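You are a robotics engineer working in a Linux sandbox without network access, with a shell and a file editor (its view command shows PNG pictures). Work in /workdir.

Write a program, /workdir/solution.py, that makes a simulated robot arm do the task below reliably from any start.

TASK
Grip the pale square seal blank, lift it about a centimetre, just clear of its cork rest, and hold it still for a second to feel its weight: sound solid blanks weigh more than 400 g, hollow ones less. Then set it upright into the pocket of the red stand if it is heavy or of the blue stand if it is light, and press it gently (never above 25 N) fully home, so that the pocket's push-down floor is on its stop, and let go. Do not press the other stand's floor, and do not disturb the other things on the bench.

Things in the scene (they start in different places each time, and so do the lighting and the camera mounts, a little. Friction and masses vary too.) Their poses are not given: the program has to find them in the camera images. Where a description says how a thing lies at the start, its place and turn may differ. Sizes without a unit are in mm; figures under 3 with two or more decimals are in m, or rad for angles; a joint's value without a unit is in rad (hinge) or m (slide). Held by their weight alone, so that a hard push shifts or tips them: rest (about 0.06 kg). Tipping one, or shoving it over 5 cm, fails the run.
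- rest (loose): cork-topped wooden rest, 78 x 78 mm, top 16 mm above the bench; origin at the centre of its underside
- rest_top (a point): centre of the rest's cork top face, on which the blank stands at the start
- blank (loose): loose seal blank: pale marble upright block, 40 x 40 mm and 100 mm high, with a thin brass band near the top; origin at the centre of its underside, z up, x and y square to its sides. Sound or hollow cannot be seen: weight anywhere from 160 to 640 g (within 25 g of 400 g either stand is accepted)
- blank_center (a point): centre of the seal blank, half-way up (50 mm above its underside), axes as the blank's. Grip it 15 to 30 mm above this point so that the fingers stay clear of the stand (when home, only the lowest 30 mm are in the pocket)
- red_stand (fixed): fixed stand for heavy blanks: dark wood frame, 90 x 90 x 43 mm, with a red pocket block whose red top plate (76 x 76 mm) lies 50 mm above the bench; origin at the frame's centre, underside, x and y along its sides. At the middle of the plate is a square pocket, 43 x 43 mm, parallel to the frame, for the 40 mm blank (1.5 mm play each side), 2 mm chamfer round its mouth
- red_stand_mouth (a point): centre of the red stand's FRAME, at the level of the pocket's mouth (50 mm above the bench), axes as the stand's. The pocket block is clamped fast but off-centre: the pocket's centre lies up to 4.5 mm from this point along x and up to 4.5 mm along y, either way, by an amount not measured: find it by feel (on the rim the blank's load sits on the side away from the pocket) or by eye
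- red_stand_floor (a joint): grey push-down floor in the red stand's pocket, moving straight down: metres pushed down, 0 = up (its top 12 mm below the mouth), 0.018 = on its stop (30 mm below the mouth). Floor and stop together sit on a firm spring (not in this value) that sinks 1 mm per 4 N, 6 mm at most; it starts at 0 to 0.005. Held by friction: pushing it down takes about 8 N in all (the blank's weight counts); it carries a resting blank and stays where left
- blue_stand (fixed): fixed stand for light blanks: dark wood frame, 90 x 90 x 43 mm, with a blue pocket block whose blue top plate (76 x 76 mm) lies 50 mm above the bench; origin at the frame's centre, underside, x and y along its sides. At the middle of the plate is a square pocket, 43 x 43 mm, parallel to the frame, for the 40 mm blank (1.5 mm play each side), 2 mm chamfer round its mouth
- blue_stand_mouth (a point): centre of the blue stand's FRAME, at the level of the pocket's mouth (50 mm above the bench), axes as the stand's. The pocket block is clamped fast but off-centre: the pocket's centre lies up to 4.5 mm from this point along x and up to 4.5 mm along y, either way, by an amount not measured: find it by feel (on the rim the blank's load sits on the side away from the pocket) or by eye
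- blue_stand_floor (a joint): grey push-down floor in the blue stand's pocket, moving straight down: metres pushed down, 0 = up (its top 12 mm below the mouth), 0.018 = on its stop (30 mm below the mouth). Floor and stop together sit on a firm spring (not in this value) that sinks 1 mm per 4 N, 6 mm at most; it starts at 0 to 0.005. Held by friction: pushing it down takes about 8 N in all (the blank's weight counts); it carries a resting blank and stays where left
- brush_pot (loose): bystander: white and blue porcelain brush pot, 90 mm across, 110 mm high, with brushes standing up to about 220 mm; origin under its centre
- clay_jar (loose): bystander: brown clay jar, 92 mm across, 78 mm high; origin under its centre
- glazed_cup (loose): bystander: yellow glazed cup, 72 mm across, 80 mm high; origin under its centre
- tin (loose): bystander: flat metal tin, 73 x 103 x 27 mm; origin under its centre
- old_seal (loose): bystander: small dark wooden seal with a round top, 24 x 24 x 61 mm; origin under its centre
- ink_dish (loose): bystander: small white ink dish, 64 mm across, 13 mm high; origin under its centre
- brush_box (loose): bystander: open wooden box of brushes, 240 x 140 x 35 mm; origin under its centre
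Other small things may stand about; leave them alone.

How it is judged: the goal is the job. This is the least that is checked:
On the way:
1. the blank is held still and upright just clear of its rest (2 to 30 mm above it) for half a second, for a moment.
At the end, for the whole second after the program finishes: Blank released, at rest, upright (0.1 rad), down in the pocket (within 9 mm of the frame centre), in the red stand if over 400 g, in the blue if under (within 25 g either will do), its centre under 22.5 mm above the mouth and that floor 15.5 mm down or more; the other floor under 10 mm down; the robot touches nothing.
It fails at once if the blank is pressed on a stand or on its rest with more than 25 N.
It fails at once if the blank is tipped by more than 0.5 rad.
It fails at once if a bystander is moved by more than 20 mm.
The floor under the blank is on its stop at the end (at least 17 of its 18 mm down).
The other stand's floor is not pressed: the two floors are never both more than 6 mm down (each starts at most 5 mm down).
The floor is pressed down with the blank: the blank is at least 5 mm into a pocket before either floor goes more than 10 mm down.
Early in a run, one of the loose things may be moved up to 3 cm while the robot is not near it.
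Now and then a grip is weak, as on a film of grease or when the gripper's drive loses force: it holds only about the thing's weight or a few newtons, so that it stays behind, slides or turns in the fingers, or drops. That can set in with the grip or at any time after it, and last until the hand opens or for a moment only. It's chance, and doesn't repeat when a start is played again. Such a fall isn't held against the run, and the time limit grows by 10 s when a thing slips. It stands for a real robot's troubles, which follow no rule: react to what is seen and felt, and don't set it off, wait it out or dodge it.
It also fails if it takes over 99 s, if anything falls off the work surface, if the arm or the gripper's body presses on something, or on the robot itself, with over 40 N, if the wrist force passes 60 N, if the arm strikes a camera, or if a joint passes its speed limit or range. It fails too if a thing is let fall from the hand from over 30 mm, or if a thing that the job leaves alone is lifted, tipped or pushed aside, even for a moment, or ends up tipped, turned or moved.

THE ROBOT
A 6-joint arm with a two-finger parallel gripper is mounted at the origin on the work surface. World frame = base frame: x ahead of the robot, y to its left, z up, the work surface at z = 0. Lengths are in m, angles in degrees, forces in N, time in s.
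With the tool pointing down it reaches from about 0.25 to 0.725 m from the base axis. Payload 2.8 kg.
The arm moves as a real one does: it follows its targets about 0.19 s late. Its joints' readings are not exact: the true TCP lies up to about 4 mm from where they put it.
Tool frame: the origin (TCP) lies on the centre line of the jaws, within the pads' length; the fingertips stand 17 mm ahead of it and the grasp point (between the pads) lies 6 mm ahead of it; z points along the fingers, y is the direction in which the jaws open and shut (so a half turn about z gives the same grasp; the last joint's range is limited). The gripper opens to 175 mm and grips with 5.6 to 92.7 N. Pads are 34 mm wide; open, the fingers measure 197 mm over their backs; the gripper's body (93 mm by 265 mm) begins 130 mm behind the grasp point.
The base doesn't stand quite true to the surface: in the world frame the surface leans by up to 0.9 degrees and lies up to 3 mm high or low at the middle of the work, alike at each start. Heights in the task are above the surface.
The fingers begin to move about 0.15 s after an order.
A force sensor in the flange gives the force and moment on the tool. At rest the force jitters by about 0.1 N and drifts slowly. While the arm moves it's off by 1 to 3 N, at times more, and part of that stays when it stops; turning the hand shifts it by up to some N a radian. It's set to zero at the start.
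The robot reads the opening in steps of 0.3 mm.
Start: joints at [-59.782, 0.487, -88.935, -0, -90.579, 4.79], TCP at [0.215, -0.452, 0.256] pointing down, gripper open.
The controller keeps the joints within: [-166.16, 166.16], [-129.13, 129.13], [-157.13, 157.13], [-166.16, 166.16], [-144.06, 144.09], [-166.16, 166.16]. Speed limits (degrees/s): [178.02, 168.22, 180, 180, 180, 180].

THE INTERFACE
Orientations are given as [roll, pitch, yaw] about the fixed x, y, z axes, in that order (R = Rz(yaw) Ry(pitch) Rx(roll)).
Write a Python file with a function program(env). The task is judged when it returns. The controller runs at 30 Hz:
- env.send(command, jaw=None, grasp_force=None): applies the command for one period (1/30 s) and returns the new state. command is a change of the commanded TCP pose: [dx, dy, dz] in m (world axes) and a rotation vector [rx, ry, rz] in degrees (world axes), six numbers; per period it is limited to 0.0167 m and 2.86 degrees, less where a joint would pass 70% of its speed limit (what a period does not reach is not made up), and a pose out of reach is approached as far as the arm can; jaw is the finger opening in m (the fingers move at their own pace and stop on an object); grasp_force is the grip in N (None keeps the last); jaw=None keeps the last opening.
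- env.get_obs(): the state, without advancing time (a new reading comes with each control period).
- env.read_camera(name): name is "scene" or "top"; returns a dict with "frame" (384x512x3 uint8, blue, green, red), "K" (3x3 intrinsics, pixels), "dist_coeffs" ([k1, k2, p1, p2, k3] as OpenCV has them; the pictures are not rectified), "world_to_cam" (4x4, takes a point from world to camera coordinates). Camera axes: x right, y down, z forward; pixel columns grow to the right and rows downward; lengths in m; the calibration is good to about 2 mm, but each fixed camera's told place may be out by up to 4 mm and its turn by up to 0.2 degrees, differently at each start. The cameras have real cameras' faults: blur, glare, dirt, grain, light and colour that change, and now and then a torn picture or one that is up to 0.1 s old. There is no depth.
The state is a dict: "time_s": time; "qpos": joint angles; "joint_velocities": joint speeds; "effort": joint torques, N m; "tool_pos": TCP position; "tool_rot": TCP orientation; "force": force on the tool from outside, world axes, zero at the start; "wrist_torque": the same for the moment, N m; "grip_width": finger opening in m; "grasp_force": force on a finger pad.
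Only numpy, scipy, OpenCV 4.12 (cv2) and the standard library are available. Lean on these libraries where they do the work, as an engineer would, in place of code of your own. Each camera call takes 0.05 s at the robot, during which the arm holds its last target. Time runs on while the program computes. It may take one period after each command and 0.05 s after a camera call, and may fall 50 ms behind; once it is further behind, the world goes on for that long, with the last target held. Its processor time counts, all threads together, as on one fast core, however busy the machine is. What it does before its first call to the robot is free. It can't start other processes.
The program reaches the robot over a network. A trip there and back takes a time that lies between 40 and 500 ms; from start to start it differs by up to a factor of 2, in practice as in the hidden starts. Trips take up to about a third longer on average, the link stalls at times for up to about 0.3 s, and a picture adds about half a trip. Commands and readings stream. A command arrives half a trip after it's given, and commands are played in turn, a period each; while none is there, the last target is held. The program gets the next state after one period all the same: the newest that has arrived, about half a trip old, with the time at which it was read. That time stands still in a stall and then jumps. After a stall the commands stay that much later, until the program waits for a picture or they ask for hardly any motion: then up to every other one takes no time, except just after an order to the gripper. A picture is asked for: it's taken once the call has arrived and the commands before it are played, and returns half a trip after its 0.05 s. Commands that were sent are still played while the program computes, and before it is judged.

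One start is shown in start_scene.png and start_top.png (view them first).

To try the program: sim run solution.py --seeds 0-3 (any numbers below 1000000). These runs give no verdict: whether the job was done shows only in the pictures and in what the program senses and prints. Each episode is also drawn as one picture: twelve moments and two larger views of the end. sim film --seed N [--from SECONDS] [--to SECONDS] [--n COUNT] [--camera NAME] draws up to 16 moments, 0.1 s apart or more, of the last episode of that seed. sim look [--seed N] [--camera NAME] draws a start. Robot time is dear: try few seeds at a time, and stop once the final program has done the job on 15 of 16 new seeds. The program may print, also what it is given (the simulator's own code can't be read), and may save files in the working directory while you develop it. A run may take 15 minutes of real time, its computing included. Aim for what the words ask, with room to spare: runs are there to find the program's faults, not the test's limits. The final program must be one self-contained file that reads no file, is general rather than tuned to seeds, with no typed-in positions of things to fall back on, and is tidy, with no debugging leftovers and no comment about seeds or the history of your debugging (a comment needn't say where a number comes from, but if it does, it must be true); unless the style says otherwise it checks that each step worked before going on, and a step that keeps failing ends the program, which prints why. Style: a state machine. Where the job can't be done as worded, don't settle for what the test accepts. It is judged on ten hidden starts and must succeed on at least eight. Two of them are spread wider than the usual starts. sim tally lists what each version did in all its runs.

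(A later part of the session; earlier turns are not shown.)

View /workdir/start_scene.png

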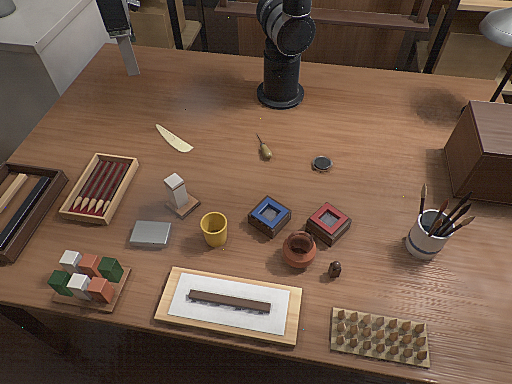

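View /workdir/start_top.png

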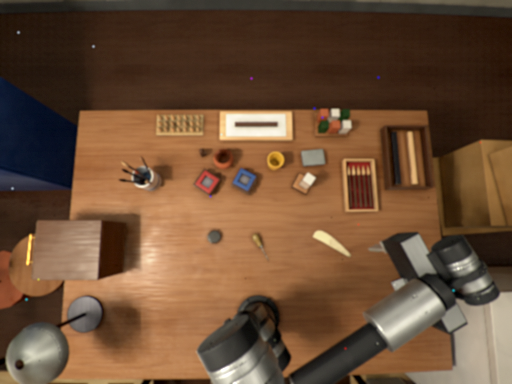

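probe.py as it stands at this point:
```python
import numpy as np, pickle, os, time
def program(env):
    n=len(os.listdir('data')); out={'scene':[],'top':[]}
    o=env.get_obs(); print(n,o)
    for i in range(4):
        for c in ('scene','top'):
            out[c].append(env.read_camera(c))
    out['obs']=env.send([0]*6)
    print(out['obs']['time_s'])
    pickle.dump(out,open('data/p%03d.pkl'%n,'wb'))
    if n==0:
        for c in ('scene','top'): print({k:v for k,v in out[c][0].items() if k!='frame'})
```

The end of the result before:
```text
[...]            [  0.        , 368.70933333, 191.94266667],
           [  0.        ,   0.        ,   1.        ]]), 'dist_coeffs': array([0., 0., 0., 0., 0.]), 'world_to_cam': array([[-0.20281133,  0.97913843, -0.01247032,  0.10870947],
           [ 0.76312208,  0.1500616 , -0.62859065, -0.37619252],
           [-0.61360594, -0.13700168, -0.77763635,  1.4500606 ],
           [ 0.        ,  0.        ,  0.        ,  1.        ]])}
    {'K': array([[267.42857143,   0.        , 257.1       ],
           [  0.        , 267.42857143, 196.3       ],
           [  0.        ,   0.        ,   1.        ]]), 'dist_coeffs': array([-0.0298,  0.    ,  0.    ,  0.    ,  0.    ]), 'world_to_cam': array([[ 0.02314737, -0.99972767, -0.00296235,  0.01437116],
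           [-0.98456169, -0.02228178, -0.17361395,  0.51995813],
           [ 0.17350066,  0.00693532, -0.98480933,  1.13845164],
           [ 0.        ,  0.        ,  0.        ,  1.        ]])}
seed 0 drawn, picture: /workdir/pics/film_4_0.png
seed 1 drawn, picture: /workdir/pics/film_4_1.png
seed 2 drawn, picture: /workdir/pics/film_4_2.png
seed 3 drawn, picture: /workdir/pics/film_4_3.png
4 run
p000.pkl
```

```bash
cd /workdir; rm data/*; cat > probe.py <<'E'
import numpy as np, pickle, os, time
def program(env):
    out={'scene':[],'top':[]}
    for i in range(3):
        for c in ('scene','top'):
            out[c].append(env.read_camera(c))
    n='%06d'%int(abs(out['scene'][0]['world_to_cam'][0,3])*1e6)
    print('ID',n)
    pickle.dump(out,open('data/p%s.pkl'%n,'wb'))
E
sim run probe.py --seeds 0-11 | grep -E "^seed.*ran|ID" | paste - - | tee ids.txt; ls data
```

```text
seed 0: ran (3.57 s)	    ID 097127
seed 1: ran (3.34 s)	    ID 064600
seed 2: ran (3.15 s)	    ID 117148
seed 3: ran (3.34 s)	    ID 108709
seed 4: ran (3.63 s)	    ID 069412
seed 5: ran (2.96 s, 0.06 s of it while the program computed)	    ID 113335
seed 6: ran (3.38 s, 0.05 s of it while the program computed)	    ID 076133
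seed 7: ran (3.39 s)	    ID 102254
seed 8: ran (3.23 s)	    ID 106015
seed 9: ran (3.78 s, 0.06 s of it while the program computed)	    ID 093602
seed 10: ran (3.83 s)	    ID 096849
seed 11: ran (3.51 s)	    ID 104110
p064600.pkl
p069412.pkl
p076133.pkl
p093602.pkl
p096849.pkl
p097127.pkl
p102254.pkl
p104110.pkl
p106015.pkl
p108709.pkl
p113335.pkl
p117148.pkl
```

```bash
cd /workdir; i=0; for id in $(awk '{print $NF}' ids.txt); do mv data/p$id.pkl data/s$i.pkl; i=$((i+1)); done
cat > v1.py <<'E'
import pickle,cv2,numpy as np
D=[pickle.load(open(f'data/s{i}.pkl','rb')) for i in range(12)]
for c,(x0,y0,w,h) in (('scene',(100,120,320,170)),('top',(160,120,200,130))):
    ims=[]
    for d in D:
        f=np.median([x['frame'] for x in d[c]],0).astype(np.uint8)[y0:y0+h,x0:x0+w]
        s=640/w
        ims.append(cv2.resize(f,None,fx=s,fy=s,interpolation=cv2.INTER_CUBIC))
    cv2.imwrite(f'pics/m_{c}.png',np.vstack([np.hstack(ims[i:i+3]) for i in range(0,12,3)]))
for d in D:
    print([np.round(np.linalg.inv(d[c][0]['world_to_cam'])[:3,3],3) for c in ('scene','top')])
E
python3 v1.py
```

View /workdir/pics/m_scene.png

View /workdir/pics/m_top.png

```text
[array([1.18 , 0.16 , 0.903]), array([0.307, 0.007, 1.184])]
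[array([1.183, 0.138, 0.867]), array([0.291, 0.017, 1.207])]
[array([1.2  , 0.165, 0.891]), array([0.301, 0.035, 1.21 ])]
[array([1.199, 0.149, 0.893]), array([0.314, 0.018, 1.211])]
[array([1.197, 0.174, 0.89 ]), array([0.292, 0.004, 1.211])]
[array([1.186, 0.147, 0.89 ]), array([0.3  , 0.03 , 1.198])]
[array([1.182, 0.153, 0.896]), array([0.328, 0.003, 1.2  ])]
[array([1.176, 0.141, 0.866]), array([0.289, 0.009, 1.19 ])]
[array([1.213, 0.158, 0.866]), array([0.322, 0.027, 1.201])]
[array([1.189, 0.166, 0.877]), array([0.299, 0.016, 1.211])]
[array([1.184, 0.163, 0.888]), array([0.327, 0.009, 1.217])]
[array([1.176, 0.176, 0.89 ]), array([0.298, 0.01 , 1.217])]
```

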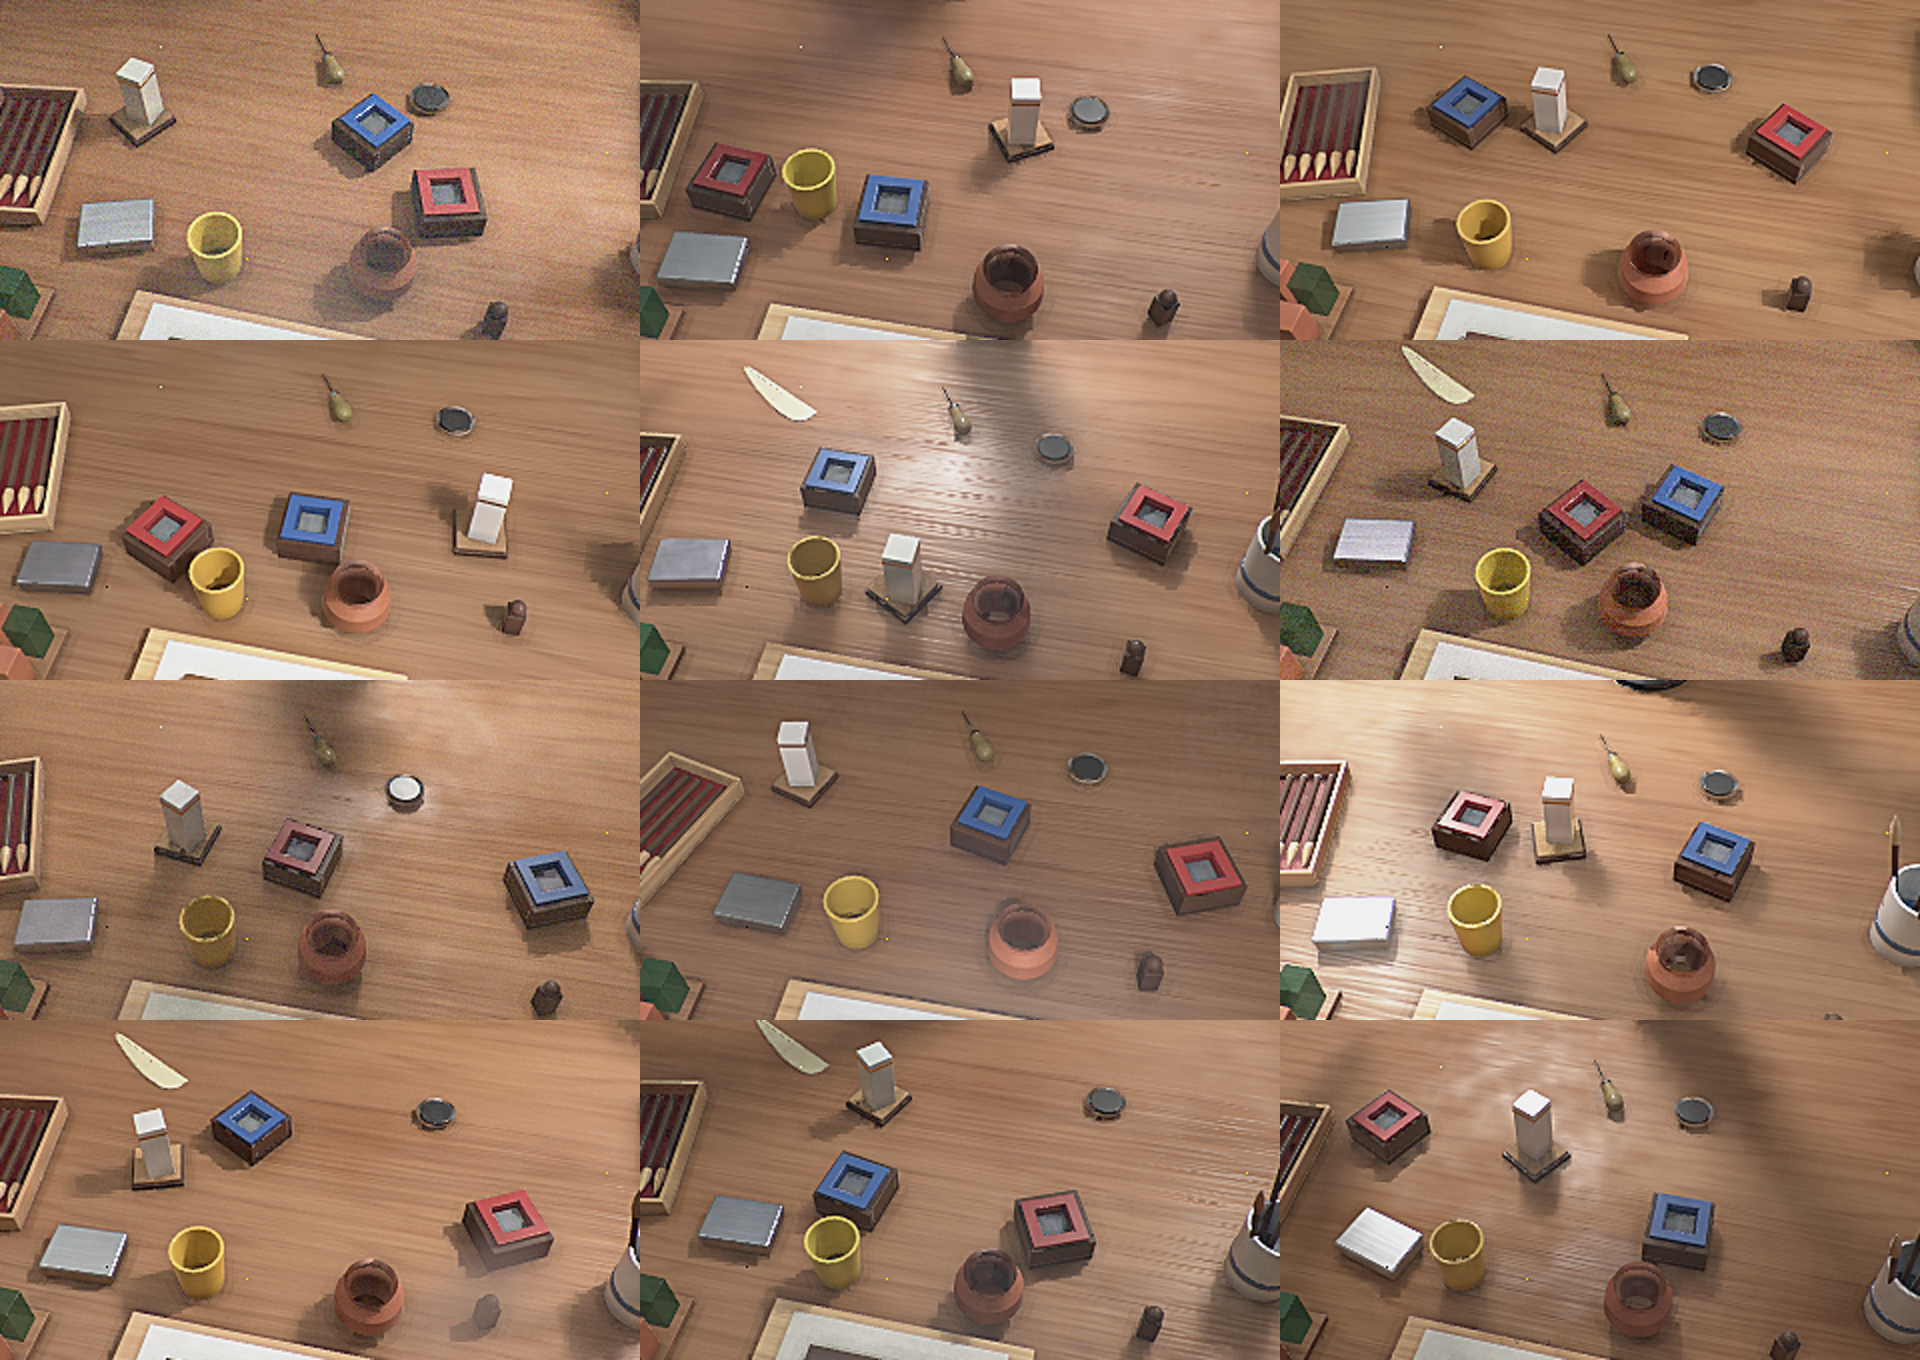

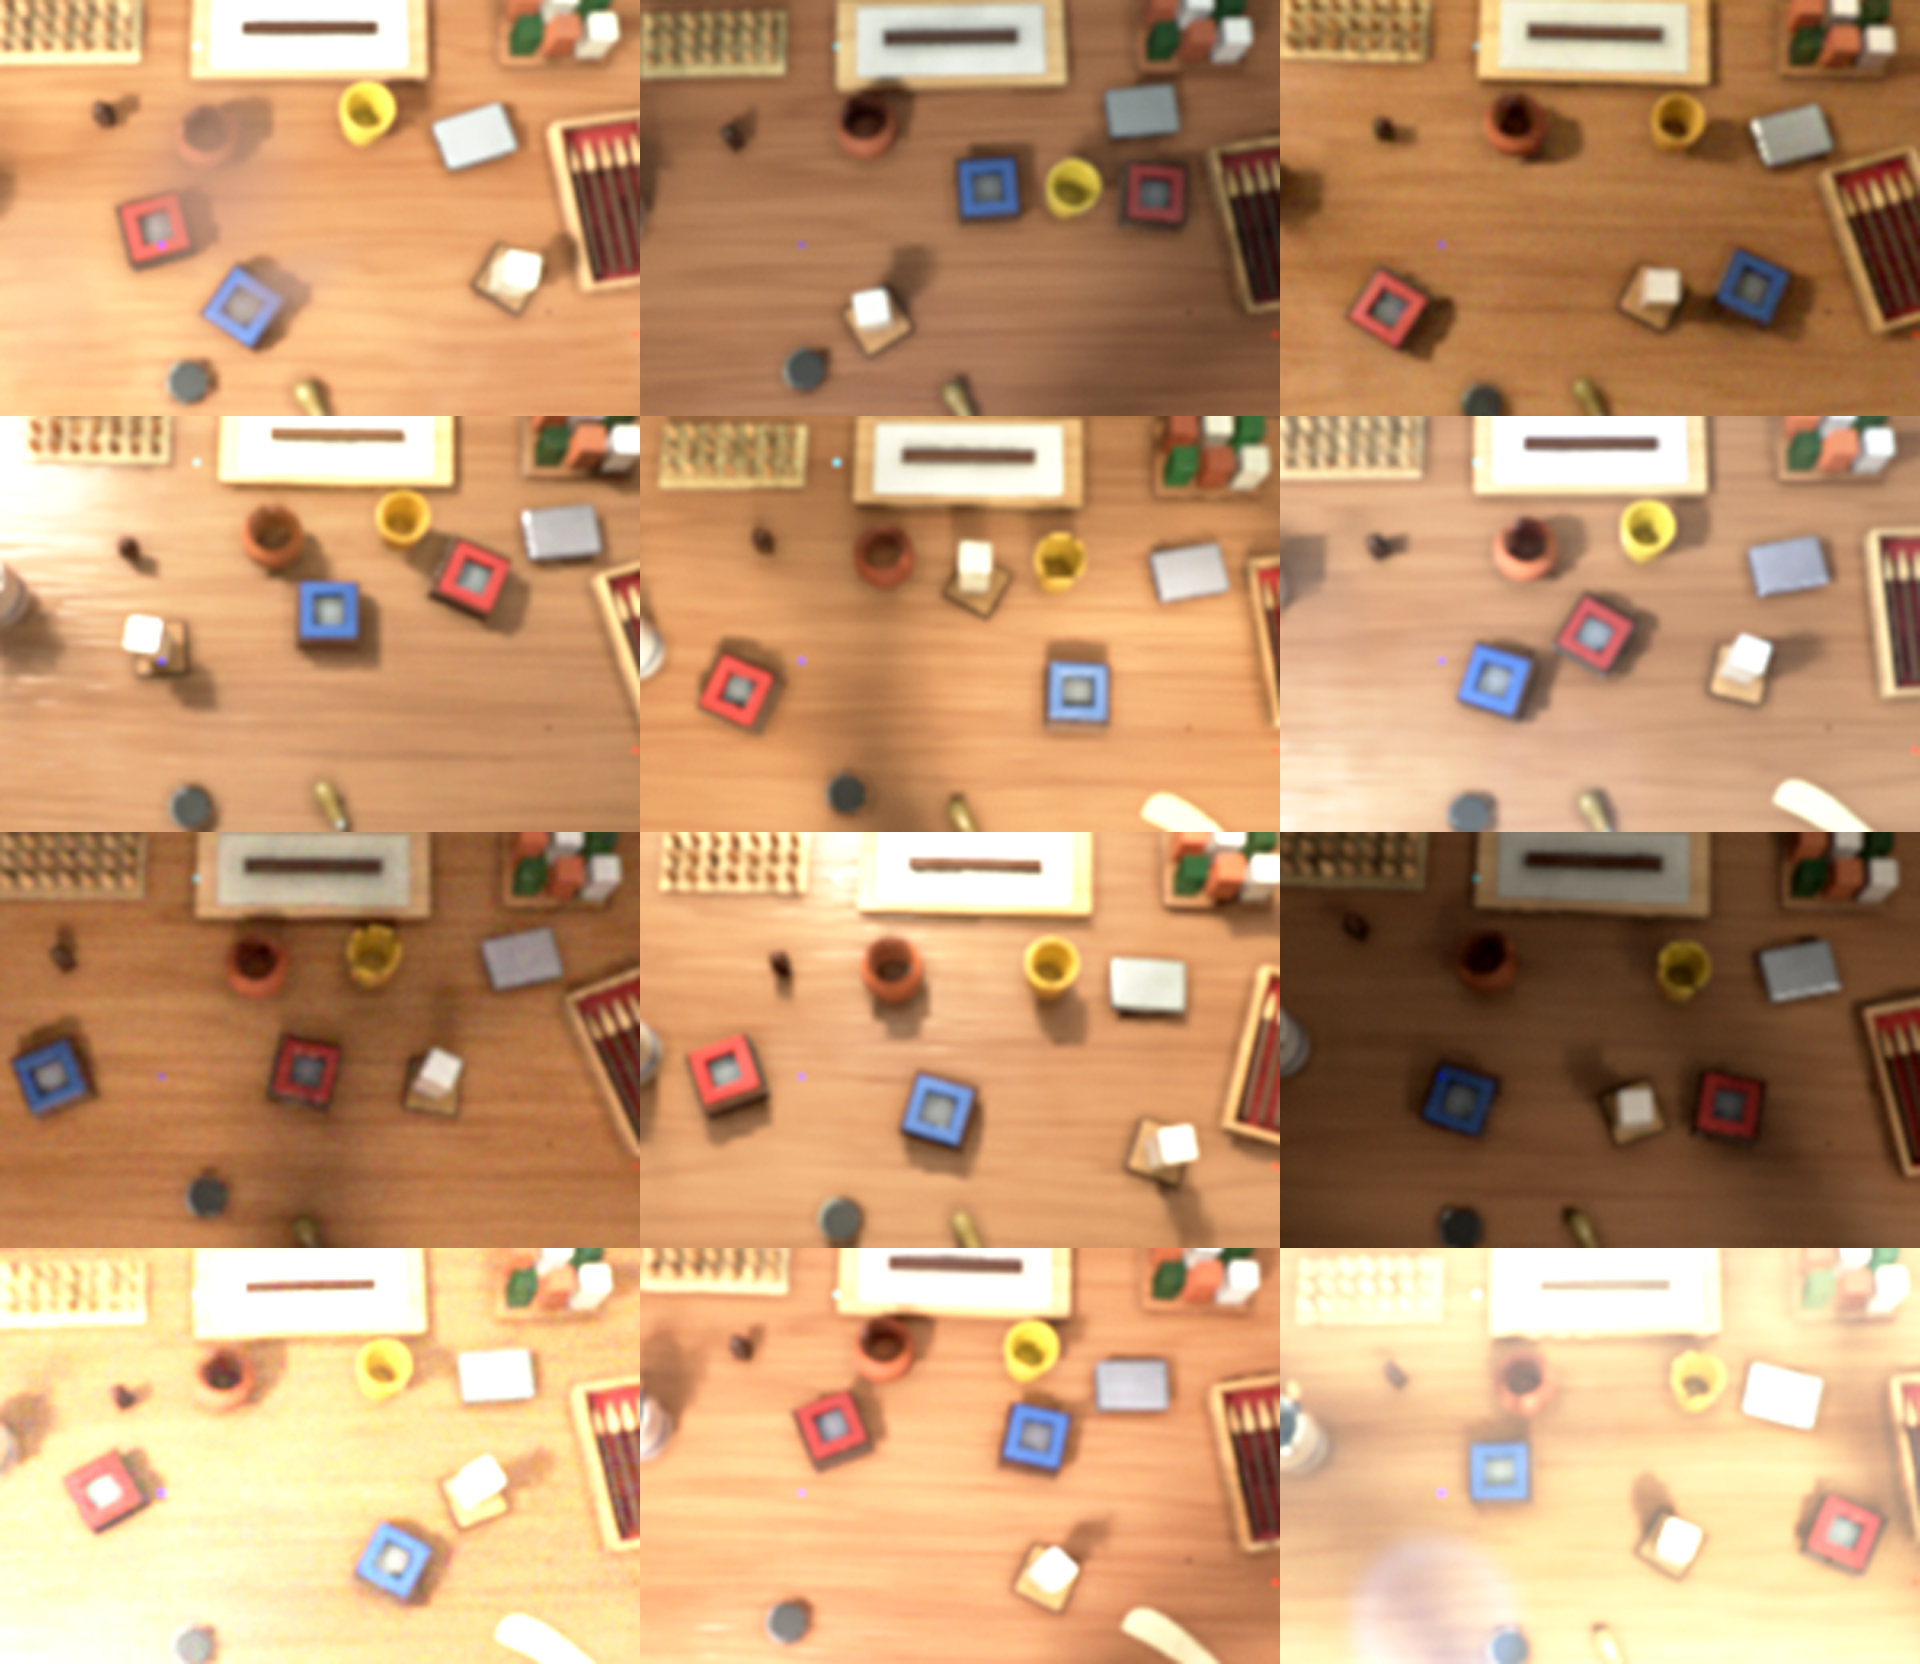

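```bash
cd /workdir; cat > v2.py <<'E'
import pickle,cv2,numpy as np
D=[pickle.load(open(f'data/s{i}.pkl','rb')) for i in range(12)]
pts=[(1,292,178),(2,235,175),(7,180,160),(3,342,205),(1,226,224),(2,355,190),(7,380,215),(3,184,215)]
ims=[]
for s,x,y in pts:
    f=np.mean([k['frame'] for k in D[s]['scene']],0).astype(np.uint8)[y-30:y+30,x-30:x+30]
    ims.append(cv2.resize(f,None,fx=8,fy=8,interpolation=cv2.INTER_CUBIC))
cv2.imwrite('pics/z.png',np.vstack([np.hstack(ims[:4]),np.hstack(ims[4:])]))
E
python3 v2.py
```

View /workdir/pics/z.png

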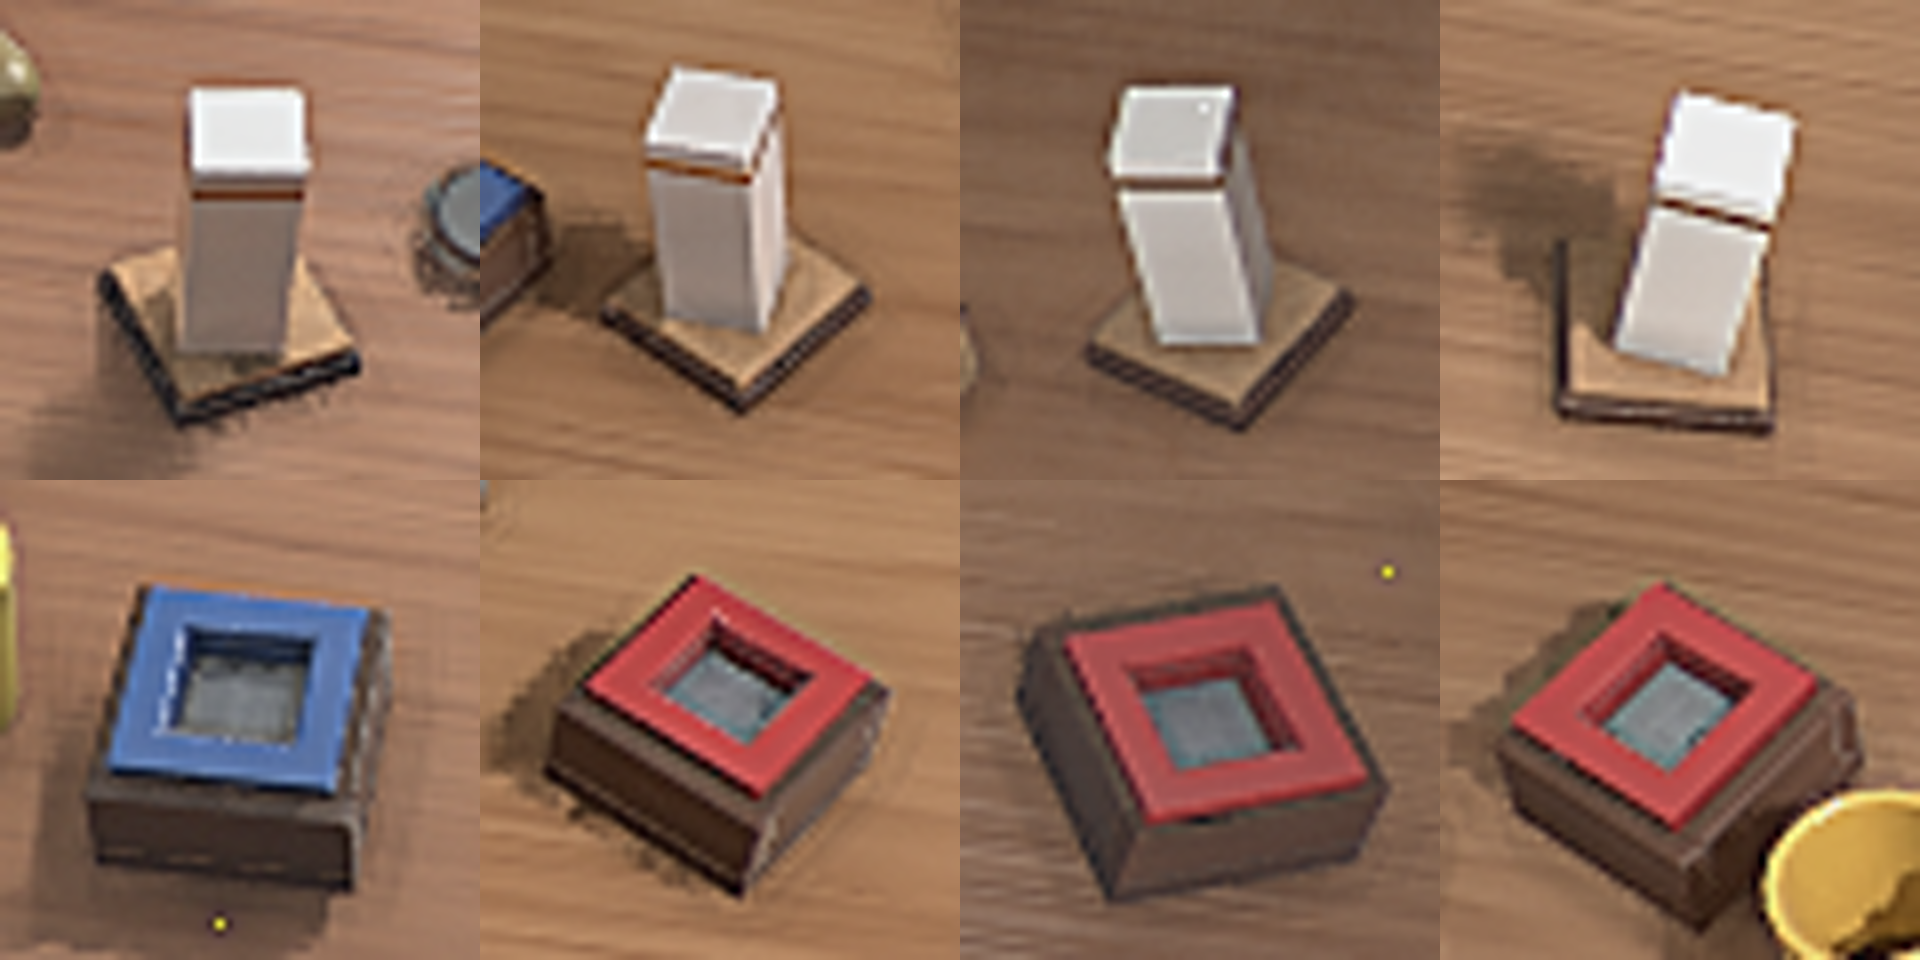

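```bash
cd /workdir; cat > vis.py <<'E'
import cv2
import numpy as np
from scipy.ndimage import maximum_filter
from scipy.optimize import least_squares
from scipy.special import expit

cv2.setNumThreads(1)

BLANK_W, BLANK_H = 0.040, 0.100
REST_W, REST_H = 0.078, 0.016
FRAME_W, FRAME_H = 0.090, 0.043
PLATE_W, MOUTH_H, POCKET_W = 0.076, 0.050, 0.043
CELL = 0.003
GRID_X, GRID_Y = np.meshgrid(np.arange(0.15, 0.80, CELL), np.arange(-0.55, 0.55, CELL), indexing="ij")
IN_REACH = (np.hypot(GRID_X, GRID_Y) > 0.24) & (np.hypot(GRID_X, GRID_Y) < 0.735)
BLUR = {"scene": 0.30, "top": 0.65}


class View:
    def __init__(self, name, shots):
        self.name = name
        self.image = np.median([s["frame"] for s in shots], axis=0).astype(np.float32)
        self.K, self.dist = shots[0]["K"], shots[0]["dist_coeffs"]
        self.R, self.t = shots[0]["world_to_cam"][:3, :3], shots[0]["world_to_cam"][:3, 3]
        self.eye = -self.R.T @ self.t

    def project(self, points):
        cam = np.asarray(points) @ self.R.T + self.t
        x, y = cam[..., 0] / cam[..., 2], cam[..., 1] / cam[..., 2]
        k1, k2, p1, p2, k3 = self.dist
        r2 = x * x + y * y
        radial = 1 + r2 * (k1 + r2 * (k2 + r2 * k3))
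        u = x * radial + 2 * p1 * x * y + p2 * (r2 + 2 * x * x)
        v = y * radial + 2 * p2 * x * y + p1 * (r2 + 2 * y * y)
        return np.stack([self.K[0, 0] * u + self.K[0, 2], self.K[1, 1] * v + self.K[1, 2]], axis=-1)

    def plan(self, channel, z):
        uv = self.project(np.dstack([GRID_X, GRID_Y, np.full_like(GRID_X, z)])).astype(np.float32)
        return cv2.remap(channel, uv, None, cv2.INTER_LINEAR, borderMode=cv2.BORDER_REPLICATE)

    def colour(self, kind):
        b, g, r = cv2.split(np.log(cv2.GaussianBlur(self.image, (0, 0), 0.6) + 12))
        return {"red": r - 2 * g + b, "blue": b - r, "pale": np.minimum(b - r, 0) + 0.5 * b}[kind]


def square(x, y, z, yaw, width):
    a = yaw + np.pi / 4 + np.arange(4) * np.pi / 2
    r = width / np.sqrt(2)
    return np.column_stack([x + r * np.cos(a), y + r * np.sin(a), np.full(4, z)])


def walls(low, high):
    return [np.array([low[i - 1], low[i], high[i], high[i - 1]]) for i in range(4)]


def box(x, y, z0, z1, yaw, width):
    top = square(x, y, z1, yaw, width)
    return [top] + walls(square(x, y, z0, yaw, width), top)


class Patch:
    def __init__(self, view, outline, margin):
        self.view = view
        mask = np.zeros(view.image.shape[:2], np.uint8)
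        cv2.fillConvexPoly(mask, cv2.convexHull(np.int32(view.project(outline).round())), 1)
        mask = cv2.dilate(mask, cv2.getStructuringElement(cv2.MORPH_ELLIPSE, (2 * margin + 1,) * 2))
        v, u = np.nonzero(mask)
        self.uv1 = np.float32([u, v, np.ones(len(u))])
        self.pixels = view.image[v, u].astype(float)
        self.ground = np.array([np.ones(len(u)), (u - u.mean()) / 20, (v - v.mean()) / 20])
        self.weight = np.ones(len(u))

    def cover(self, faces):
        corners = self.view.project(np.array(faces))
        edge = np.roll(corners, -1, axis=1) - corners
        normal = edge[..., ::-1] * [1, -1] / np.linalg.norm(edge, axis=2, keepdims=True)
        lines = np.dstack([normal, -(normal * corners).sum(axis=2)]) / (2 * BLUR[self.view.name])
        inside = 0.5 + 0.5 * np.tanh(np.float32(lines) @ self.uv1)
        area = (normal * (corners.mean(axis=1, keepdims=True) - corners)).sum(axis=2).mean(axis=1)
        return inside.prod(axis=1) * np.clip(2 * area, 0, 1)[:, None]

    def shade(self, layers):
        basis, free = [], 1.0
        for layer in layers:
            basis.append(layer * free)
            free = free * np.clip(1 - layer.sum(axis=0), 0, 1)
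        basis = np.vstack(basis + [self.ground * free])
        weighted = basis * self.weight
        mean = self.pixels.mean(axis=0)
        colours = np.linalg.solve(weighted @ basis.T + 0.02 * np.eye(len(basis)), weighted @ (self.pixels - mean))
        return self.pixels - mean - basis.T @ colours, colours + mean

    def fit(self, model, start, scale, rounds=2, evals=10):
        start, scale = np.array(start, float), np.array(scale)
        def residual(q):
            error = self.shade(model(self, start + (q - 10) * scale))[0]
            return np.r_[(error * np.sqrt(self.weight)[:, None]).ravel(), 5 * (q - 10)]
        q = np.full(len(start), 10.0)
        for _ in range(rounds):
            q = least_squares(residual, q, diff_step=2e-3, max_nfev=evals, xtol=5e-4, ftol=1e-4).x
            error = np.linalg.norm(self.shade(model(self, start + (q - 10) * scale))[0], axis=1)
            self.weight = 1 / (1 + (error / (2.5 * np.median(error) + 3)) ** 2)
        explained = 1 - np.mean(error ** 2) / self.pixels.var(axis=0).sum()
        return start + (q - 10) * scale, explained


def stand_model(patch, p):
    x, y, yaw, ox, oy, depth = p
    mouth = square(x, y, MOUTH_H, yaw, POCKET_W + 0.004)
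    throat = square(x, y, MOUTH_H - 0.002, yaw, POCKET_W)
    floor = square(x, y, MOUTH_H - depth, yaw, POCKET_W)
    opening = patch.cover([throat])
    inside = patch.cover([floor] + walls(throat, floor)) * opening
    pocket = np.vstack([inside, patch.cover(walls(mouth, throat))])
    plate = patch.cover(box(x, y, MOUTH_H - 0.003, MOUTH_H, yaw, PLATE_W))
    frame = patch.cover(box(x + ox, y + oy, 0, FRAME_H, yaw, FRAME_W))
    return [pocket, plate, frame]


def blank_layers(patch, x, y, z, yaw):
    band = box(x, y, z + BAND[0], z + BAND[1], yaw, BLANK_W)[1:]
    return [patch.cover(band), patch.cover(box(x, y, z, z + BLANK_H, yaw, BLANK_W))]
BAND=[0.086,0.090]

def blank_model(patch, p):
    x, y, yaw, ox, oy, rest_yaw = p
    rest = patch.cover(box(x + ox, y + oy, 0, REST_H - 0.003, rest_yaw, REST_W))
    cork = patch.cover([square(x + ox, y + oy, REST_H, rest_yaw, REST_W - 0.006)])
    return blank_layers(patch, x, y, REST_H, yaw) + [cork, rest]


def square_kernel(width, yaw):
    a, b = np.mgrid[-20:21, -20:21] * CELL
    c, s = np.cos(yaw), np.sin(yaw)
    return np.float32(np.clip((width / 2 - np.maximum(abs(c * a + s * b), abs(c * b - s * a))) / CELL + 0.5, 0, 1))


def ring_mean(plan, inner, outer, yaw):
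    kernel = square_kernel(outer, yaw) - (square_kernel(inner, yaw) if inner else 0)
    return cv2.filter2D(plan, -1, kernel / kernel.sum())


def spot_stand(views, colour):
    plans = [v.plan(v.colour(colour), MOUTH_H) for v in views]
    yaws = np.radians(np.arange(0, 90, 10))
    plan = np.mean(plans, axis=0)
    scores = []
    for yaw in yaws:
        plate = ring_mean(plan, 0.048, 0.074, yaw)
        scores.append(plate - np.maximum(ring_mean(plan, 0, 0.026, yaw), ring_mean(plan, 0.086, 0.11, yaw)))
    scores = np.array(scores) * IN_REACH
    k, i, j = np.unravel_index(scores.argmax(), scores.shape)
    second=(scores.max(0)*(np.hypot(GRID_X-GRID_X[i,j],GRID_Y-GRID_Y[i,j])>0.07)).max()
    return GRID_X[i, j], GRID_Y[i, j], yaws[k], scores.max(), second


def fit_stand(view, x, y, yaw):
    patch = Patch(view, np.vstack(box(x, y, 0.02, MOUTH_H, yaw, FRAME_W)), 3)
    p, q = patch.fit(stand_model, [x, y, yaw, 0, 0, 0.014], [0.003, 0.003, 0.1, 0.002, 0.002, 0.001])
    return p, q, patch


def spot_blank(view, base, count=4):
    pale = view.colour("pale")
    levels = []
    for h in (0.025, 0.055, BLANK_H):
        plan = view.plan(pale, base + h)
        core = cv2.blur(plan, (7, 7))
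        left, right = np.roll(core, 14, axis=1), np.roll(core, -14, axis=1)
        levels.append(core - np.maximum(left, right))
        if h == BLANK_H:
            levels.append(core - np.roll(core, 13, axis=0))
    plan = view.plan(pale, base)
    levels.append(cv2.blur(view.plan(pale, base+0.03), (7, 7)) - np.roll(cv2.blur(plan, (7, 5)), -12, axis=0))
    score = (np.mean(levels, axis=0) + np.min(levels, axis=0)) * IN_REACH
    i, j = np.nonzero((score == maximum_filter(score, 15)) & (score > 0))
    order = np.argsort(-score[i, j])[:count]
    return [(GRID_X[i[k], j[k]], GRID_Y[i[k], j[k]], score[i[k], j[k]]) for k in order]


def fit_blank(view, x, y, start=None):
    outline = np.vstack([square(x, y, z, a, w) for a in (0, np.pi / 4) for z, w in ((0, REST_W), (REST_H, REST_W), (REST_H + BLANK_H, BLANK_W))])
    patch = Patch(view, outline, 4)
    if start is None:
        start = np.array([x, y, 0, 0, 0, 0.0])
        for index in (2, 5):
            trials = np.tile(start, (9, 1))
            trials[:, index] = np.radians(np.arange(0, 90, 10))
            start = min(trials, key=lambda p: (patch.shade(blank_model(patch, p))[0] ** 2).sum())
    p, q = patch.fit(blank_model, start, [0.003, 0.003, 0.1, 0.003, 0.003, 0.1])
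    return p, q, patch
E
cat > t1.py <<'E'
import os; os.environ['OPENBLAS_NUM_THREADS']='1'
import pickle,time
from vis import *
np.set_printoptions(precision=1,suppress=True,linewidth=200)
def show(patch,model,p):
    e,c=patch.shade(model(patch,p)); u,v=patch.uv1[:2].astype(int)
    a=patch.view.image.copy(); b=a*0.3; b[v,u]=patch.pixels-e
    cu,cv_=int(u.mean()),int(v.mean())
    return cv2.resize(np.hstack([x[cv_-28:cv_+28,cu-26:cu+26] for x in (a,b)]).clip(0,255).astype(np.uint8),None,fx=3,fy=3,interpolation=cv2.INTER_CUBIC)
rows=[];res=[]
S=np.array([1e3,1e3,57.3,1e3,1e3,1e3])
for s in range(12):
    d=pickle.load(open(f'data/s{s}.pkl','rb')); V=[View(n,d[n]) for n in ('scene','top')]; row=[]; t=time.time(); r=[]
    for c in ('red','blue'):
        x,y,yaw,sc,s2=spot_stand(V,c)
        a=fit_stand(V[0],x,y,yaw); b=fit_stand(V[1],x,y,yaw)
        print(s,c,'%.2f %.2f'%(sc,s2),a[0]*S,'%.2f'%a[1],(b[0]-a[0])*S,'%.2f'%b[1])
        row+=[show(a[2],stand_model,a[0]),show(b[2],stand_model,b[0])]; r.append((a[0],b[0]))
    C=spot_blank(V[0],REST_H); a=fit_blank(V[0],*C[0][:2]); b=fit_blank(V[1],*a[0][:2],a[0]); r.append((a[0],b[0]))
    S2=S.copy();S2[5]=57.3
    print(s,'blank',' '.join('%.2f'%c[2] for c in C),a[0]*S2,'%.2f'%a[1],(b[0]-a[0])*S2,'%.2f'%b[1],(a[0][:2]-C[0][:2])*1e3,time.time()-t)
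    row+=[show(a[2],blank_model,a[0]),show(b[2],blank_model,b[0])]
    rows.append(np.hstack(row)); res.append(r)
cv2.imwrite('pics/z.png',np.vstack(rows)); np.save('res.npy',res)
E
python3 t1.py
```

View /workdir/pics/z.png

```text
0 red 0.43 0.10 [559.4 210.8  15.6  -0.9   5.   15.3] 0.86 [ 6.6  2.3  0.2 -0.3 -3.7  4.5] 0.85
0 blue 0.47 0.14 [449.2  90.6  55.8   2.8  -2.5  16.4] 0.83 [ 6.2  2.2 -1.2 -2.4 -4.7 -1. ] 0.89
0 blank 1.10 0.73 0.39 0.38 [ 485.  -269.6   76.8    1.2    5.7   56.2] 0.73 [ 10.1  -0.2  -1.3   1.2 -10.2  -0.2] 0.93 [  2.  -10.6] 2.6026647090911865
1 red 0.46 0.08 [ 615.9 -281.    83.8    3.1   -1.8   16.6] 0.80 [-7.5  4.8  0.3 -1.  -0.8 -0.7] 0.88
1 blue 0.39 0.17 [628.9 -46.3   2.7   2.5   0.2  21.1] 0.91 [-7.8  4.8  0.3  3.2 -1.5 -5.1] 0.94
1 blank 0.50 0.49 0.37 0.31 [455.7 112.3  10.2  18.7  -5.3  35.2] 0.75 [-10.2   7.4  -2.2   8.9 -19.8  -6.8] 0.91 [-6.3  5.3] 2.5021181106567383
2 red 0.64 0.12 [451.  278.8  59.5   1.6  -0.9  15.9] 0.88 [-3.  -3.3  0.6 -3.  -8.9 -2.4] 0.94
2 blue 0.45 0.18 [ 488.9 -216.6   65.9   -1.4   -3.2   16. ] 0.85 [-0.2 -6.7  0.5 -4.7 -7.4 -1. ] 0.89
2 blank 1.20 0.74 0.43 0.38 [477.1 -86.   88.2  -1.5   4.1  61.8] 0.84 [-0.1 -4.1  1.8  0.1  2.2  1. ] 0.89 [ -5.9 -10. ] 2.41970157623291
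3 red 0.67 0.09 [ 647.7 -195.2   66.6    3.4    4.1   16.7] 0.86 [-1.2 -5.6 -0.  -4.1 -5.4  1.6] 0.75
3 blue 0.50 0.17 [595.9   7.    1.2  -3.1   1.8  18.1] 0.84 [ -2.9  -2.4  -0.9 -16.9 -16.1  -0.6] 0.84
3 blank 1.60 0.83 0.42 0.33 [542.8 250.1  -5.9   7.1  -3.8   5.7] 0.84 [-1.4  0.7 -1.1 -7.9 -2.9  1. ] 0.86 [-6.2  8.1] 2.5295217037200928
4 red 0.57 0.11 [499.  317.   67.7   1.1   0.5  19.2] 0.87 [-0.8 -0.6 -0.2  3.7 -1.3 -0.9] 0.85
4 blue 0.31 0.15 [ 504.7 -155.7   -1.4   -2.7   -1.6   14.8] 0.89 [-3.7 -1.1 -0.4 21.2  2.2  3.3] 0.91
4 blank 0.34 0.28 0.24 0.24 [671.3 -10.8  88.1   8.7   0.9  61.5] 0.79 [  0.4  -1.9   0.6 -17.   -6.8  -0.5] 0.94 [-12.7  -6.8] 2.5205180644989014
5 red 0.56 0.08 [573.1  -4.2  59.    2.8  -1.7  17.8] 0.77 [-3.3  2.1 -0.4 -0.5 -4.6 -0.9] 0.89
5 blue 0.49 0.17 [510.3 134.7  71.9   0.5  -3.4  17.4] 0.88 [ -3.7   1.4   0.4   1.6 -11.6   0. ] 0.96
5 blank 1.38 0.98 0.87 0.34 [ 527.7 -204.7   68.6   -6.3    0.1   75.2] 0.81 [-1.7  0.6 -1.  -5.  -0.8  0.4] 0.91 [ -3.3 -11.7] 2.3850347995758057
6 red 0.37 0.08 [555.2   5.3  78.2   4.1   4.8  24.8] 0.72 [ -3.7   0.5   0.4   2.7  -5.1 -10.6] 0.83
6 blue 0.30 0.13 [548.7 358.8  24.2   0.9   1.3  17.4] 0.86 [-8.4 -1.1 -0.1  7.5 -3.1 -1.1] 0.89
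6 blank 0.76 0.71 0.60 0.41 [562.5 354.3  25.2   3.4   0.5  23.9] 0.37 [  2.1   1.6  -8.  -14.1   8.4  -0.5] 0.69 [-10.5  -1.7] 2.5415241718292236
7 red 0.54 0.06 [541.9 340.1  22.   -5.    0.6  18.5] 0.91 [-5.1 -2.5 -0.3 -3.1 -3.3  9.4] 0.97
7 blue 0.43 0.16 [493.4  44.7  74.5   2.4  -1.8  17.1] 0.91 [-2.5 -3.3  0.4 -5.6 -2.2  1.3] 0.94
7 blank 1.43 0.75 0.49 0.32 [ 443.4 -262.4    9.3    2.4   -0.1   70.9] 0.91 [ 1.2 -5.7 -4.7 -0.   5.4  2. ] 0.86 [-0.6 -0.4] 2.301486015319824
8 red 0.37 0.09 [ 512.2 -192.9   81.    -1.6   -3.7   16.2] 0.88 [-8.  -2.8 -0.4  2.   2.6 -1.3] 0.82
8 blue 0.36 0.16 [511.3 175.2  73.4   2.9  -0.5  16.5] 0.90 [-9.3 -1.2 -0.6  0.8  2.9 -1.7] 0.94
8 blank 1.00 0.91 0.90 0.35 [516.5 177.3  41.9  13.1  -7.1  62.7] 0.49 [ -4.2   3.1  -6.  -19.6   2.   10.1] 0.78 [-17.5   7.3] 2.5909347534179688
9 red 0.45 0.07 [554.4 299.1  28.9   4.3  -0.9  16.4] 0.80 [  5.7  -1.3  -0.1  -8.1 -15.1  -1.3] 0.90
9 blue 0.45 0.12 [ 450.2 -101.2   60.4   -5.5   -1.3   19.7] 0.84 [  0.9  -3.2  -0.3   4.  -12.   -4.5] 0.91
9 blank 1.03 0.95 0.31 0.27 [ 544.9 -217.8   30.6   -1.1    5.9   17.8] 0.67 [ 8.6 -3.9 -7.1 -9.6 -9.9  1.3] 0.86 [-1.1 -6.8] 2.458629846572876
10 red 0.43 0.08 [614.8 170.5  23.2  -3.    0.3  20.6] 0.86 [-4.7 -4.2 -0.2 -1.3 -4.3 -3.2] 0.86
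10 blue 0.47 0.12 [ 606.8 -117.2   78.7   -2.1    2.6   15.9] 0.72 [-4.3 -4.3 -0.   3.3 -0.7  0.4] 0.93
10 blank 1.01 0.57 0.42 0.25 [ 418.6 -133.6   44.4   -5.4   -3.2   65.4] 0.83 [-6.7 -8.4  9.3 -1.2  4.1 -0. ] 0.88 [ 1.6 -3.6] 2.459404468536377
11 red 0.35 0.05 [ 484.7 -327.3   64.3   -0.6   -4.    15.1] 0.89 [-4.7 -0.2  1.7  3.8 10.8  3.5] 0.83
11 blue 0.27 0.11 [575.1 149.8   0.6   2.7   0.3  19.2] 0.91 [-5.1  1.8  0.2  3.9 -3.1 -3.9] 0.93
11 blank 0.76 0.41 0.36 0.29 [582.5 154.9  49.2  21.4  -0.1  61.8] 0.49 [ -8.2   0.2 -17.2 -20.6  -0.2  29.5] 0.81 [-14.5   5.9] 2.5298101902008057
```

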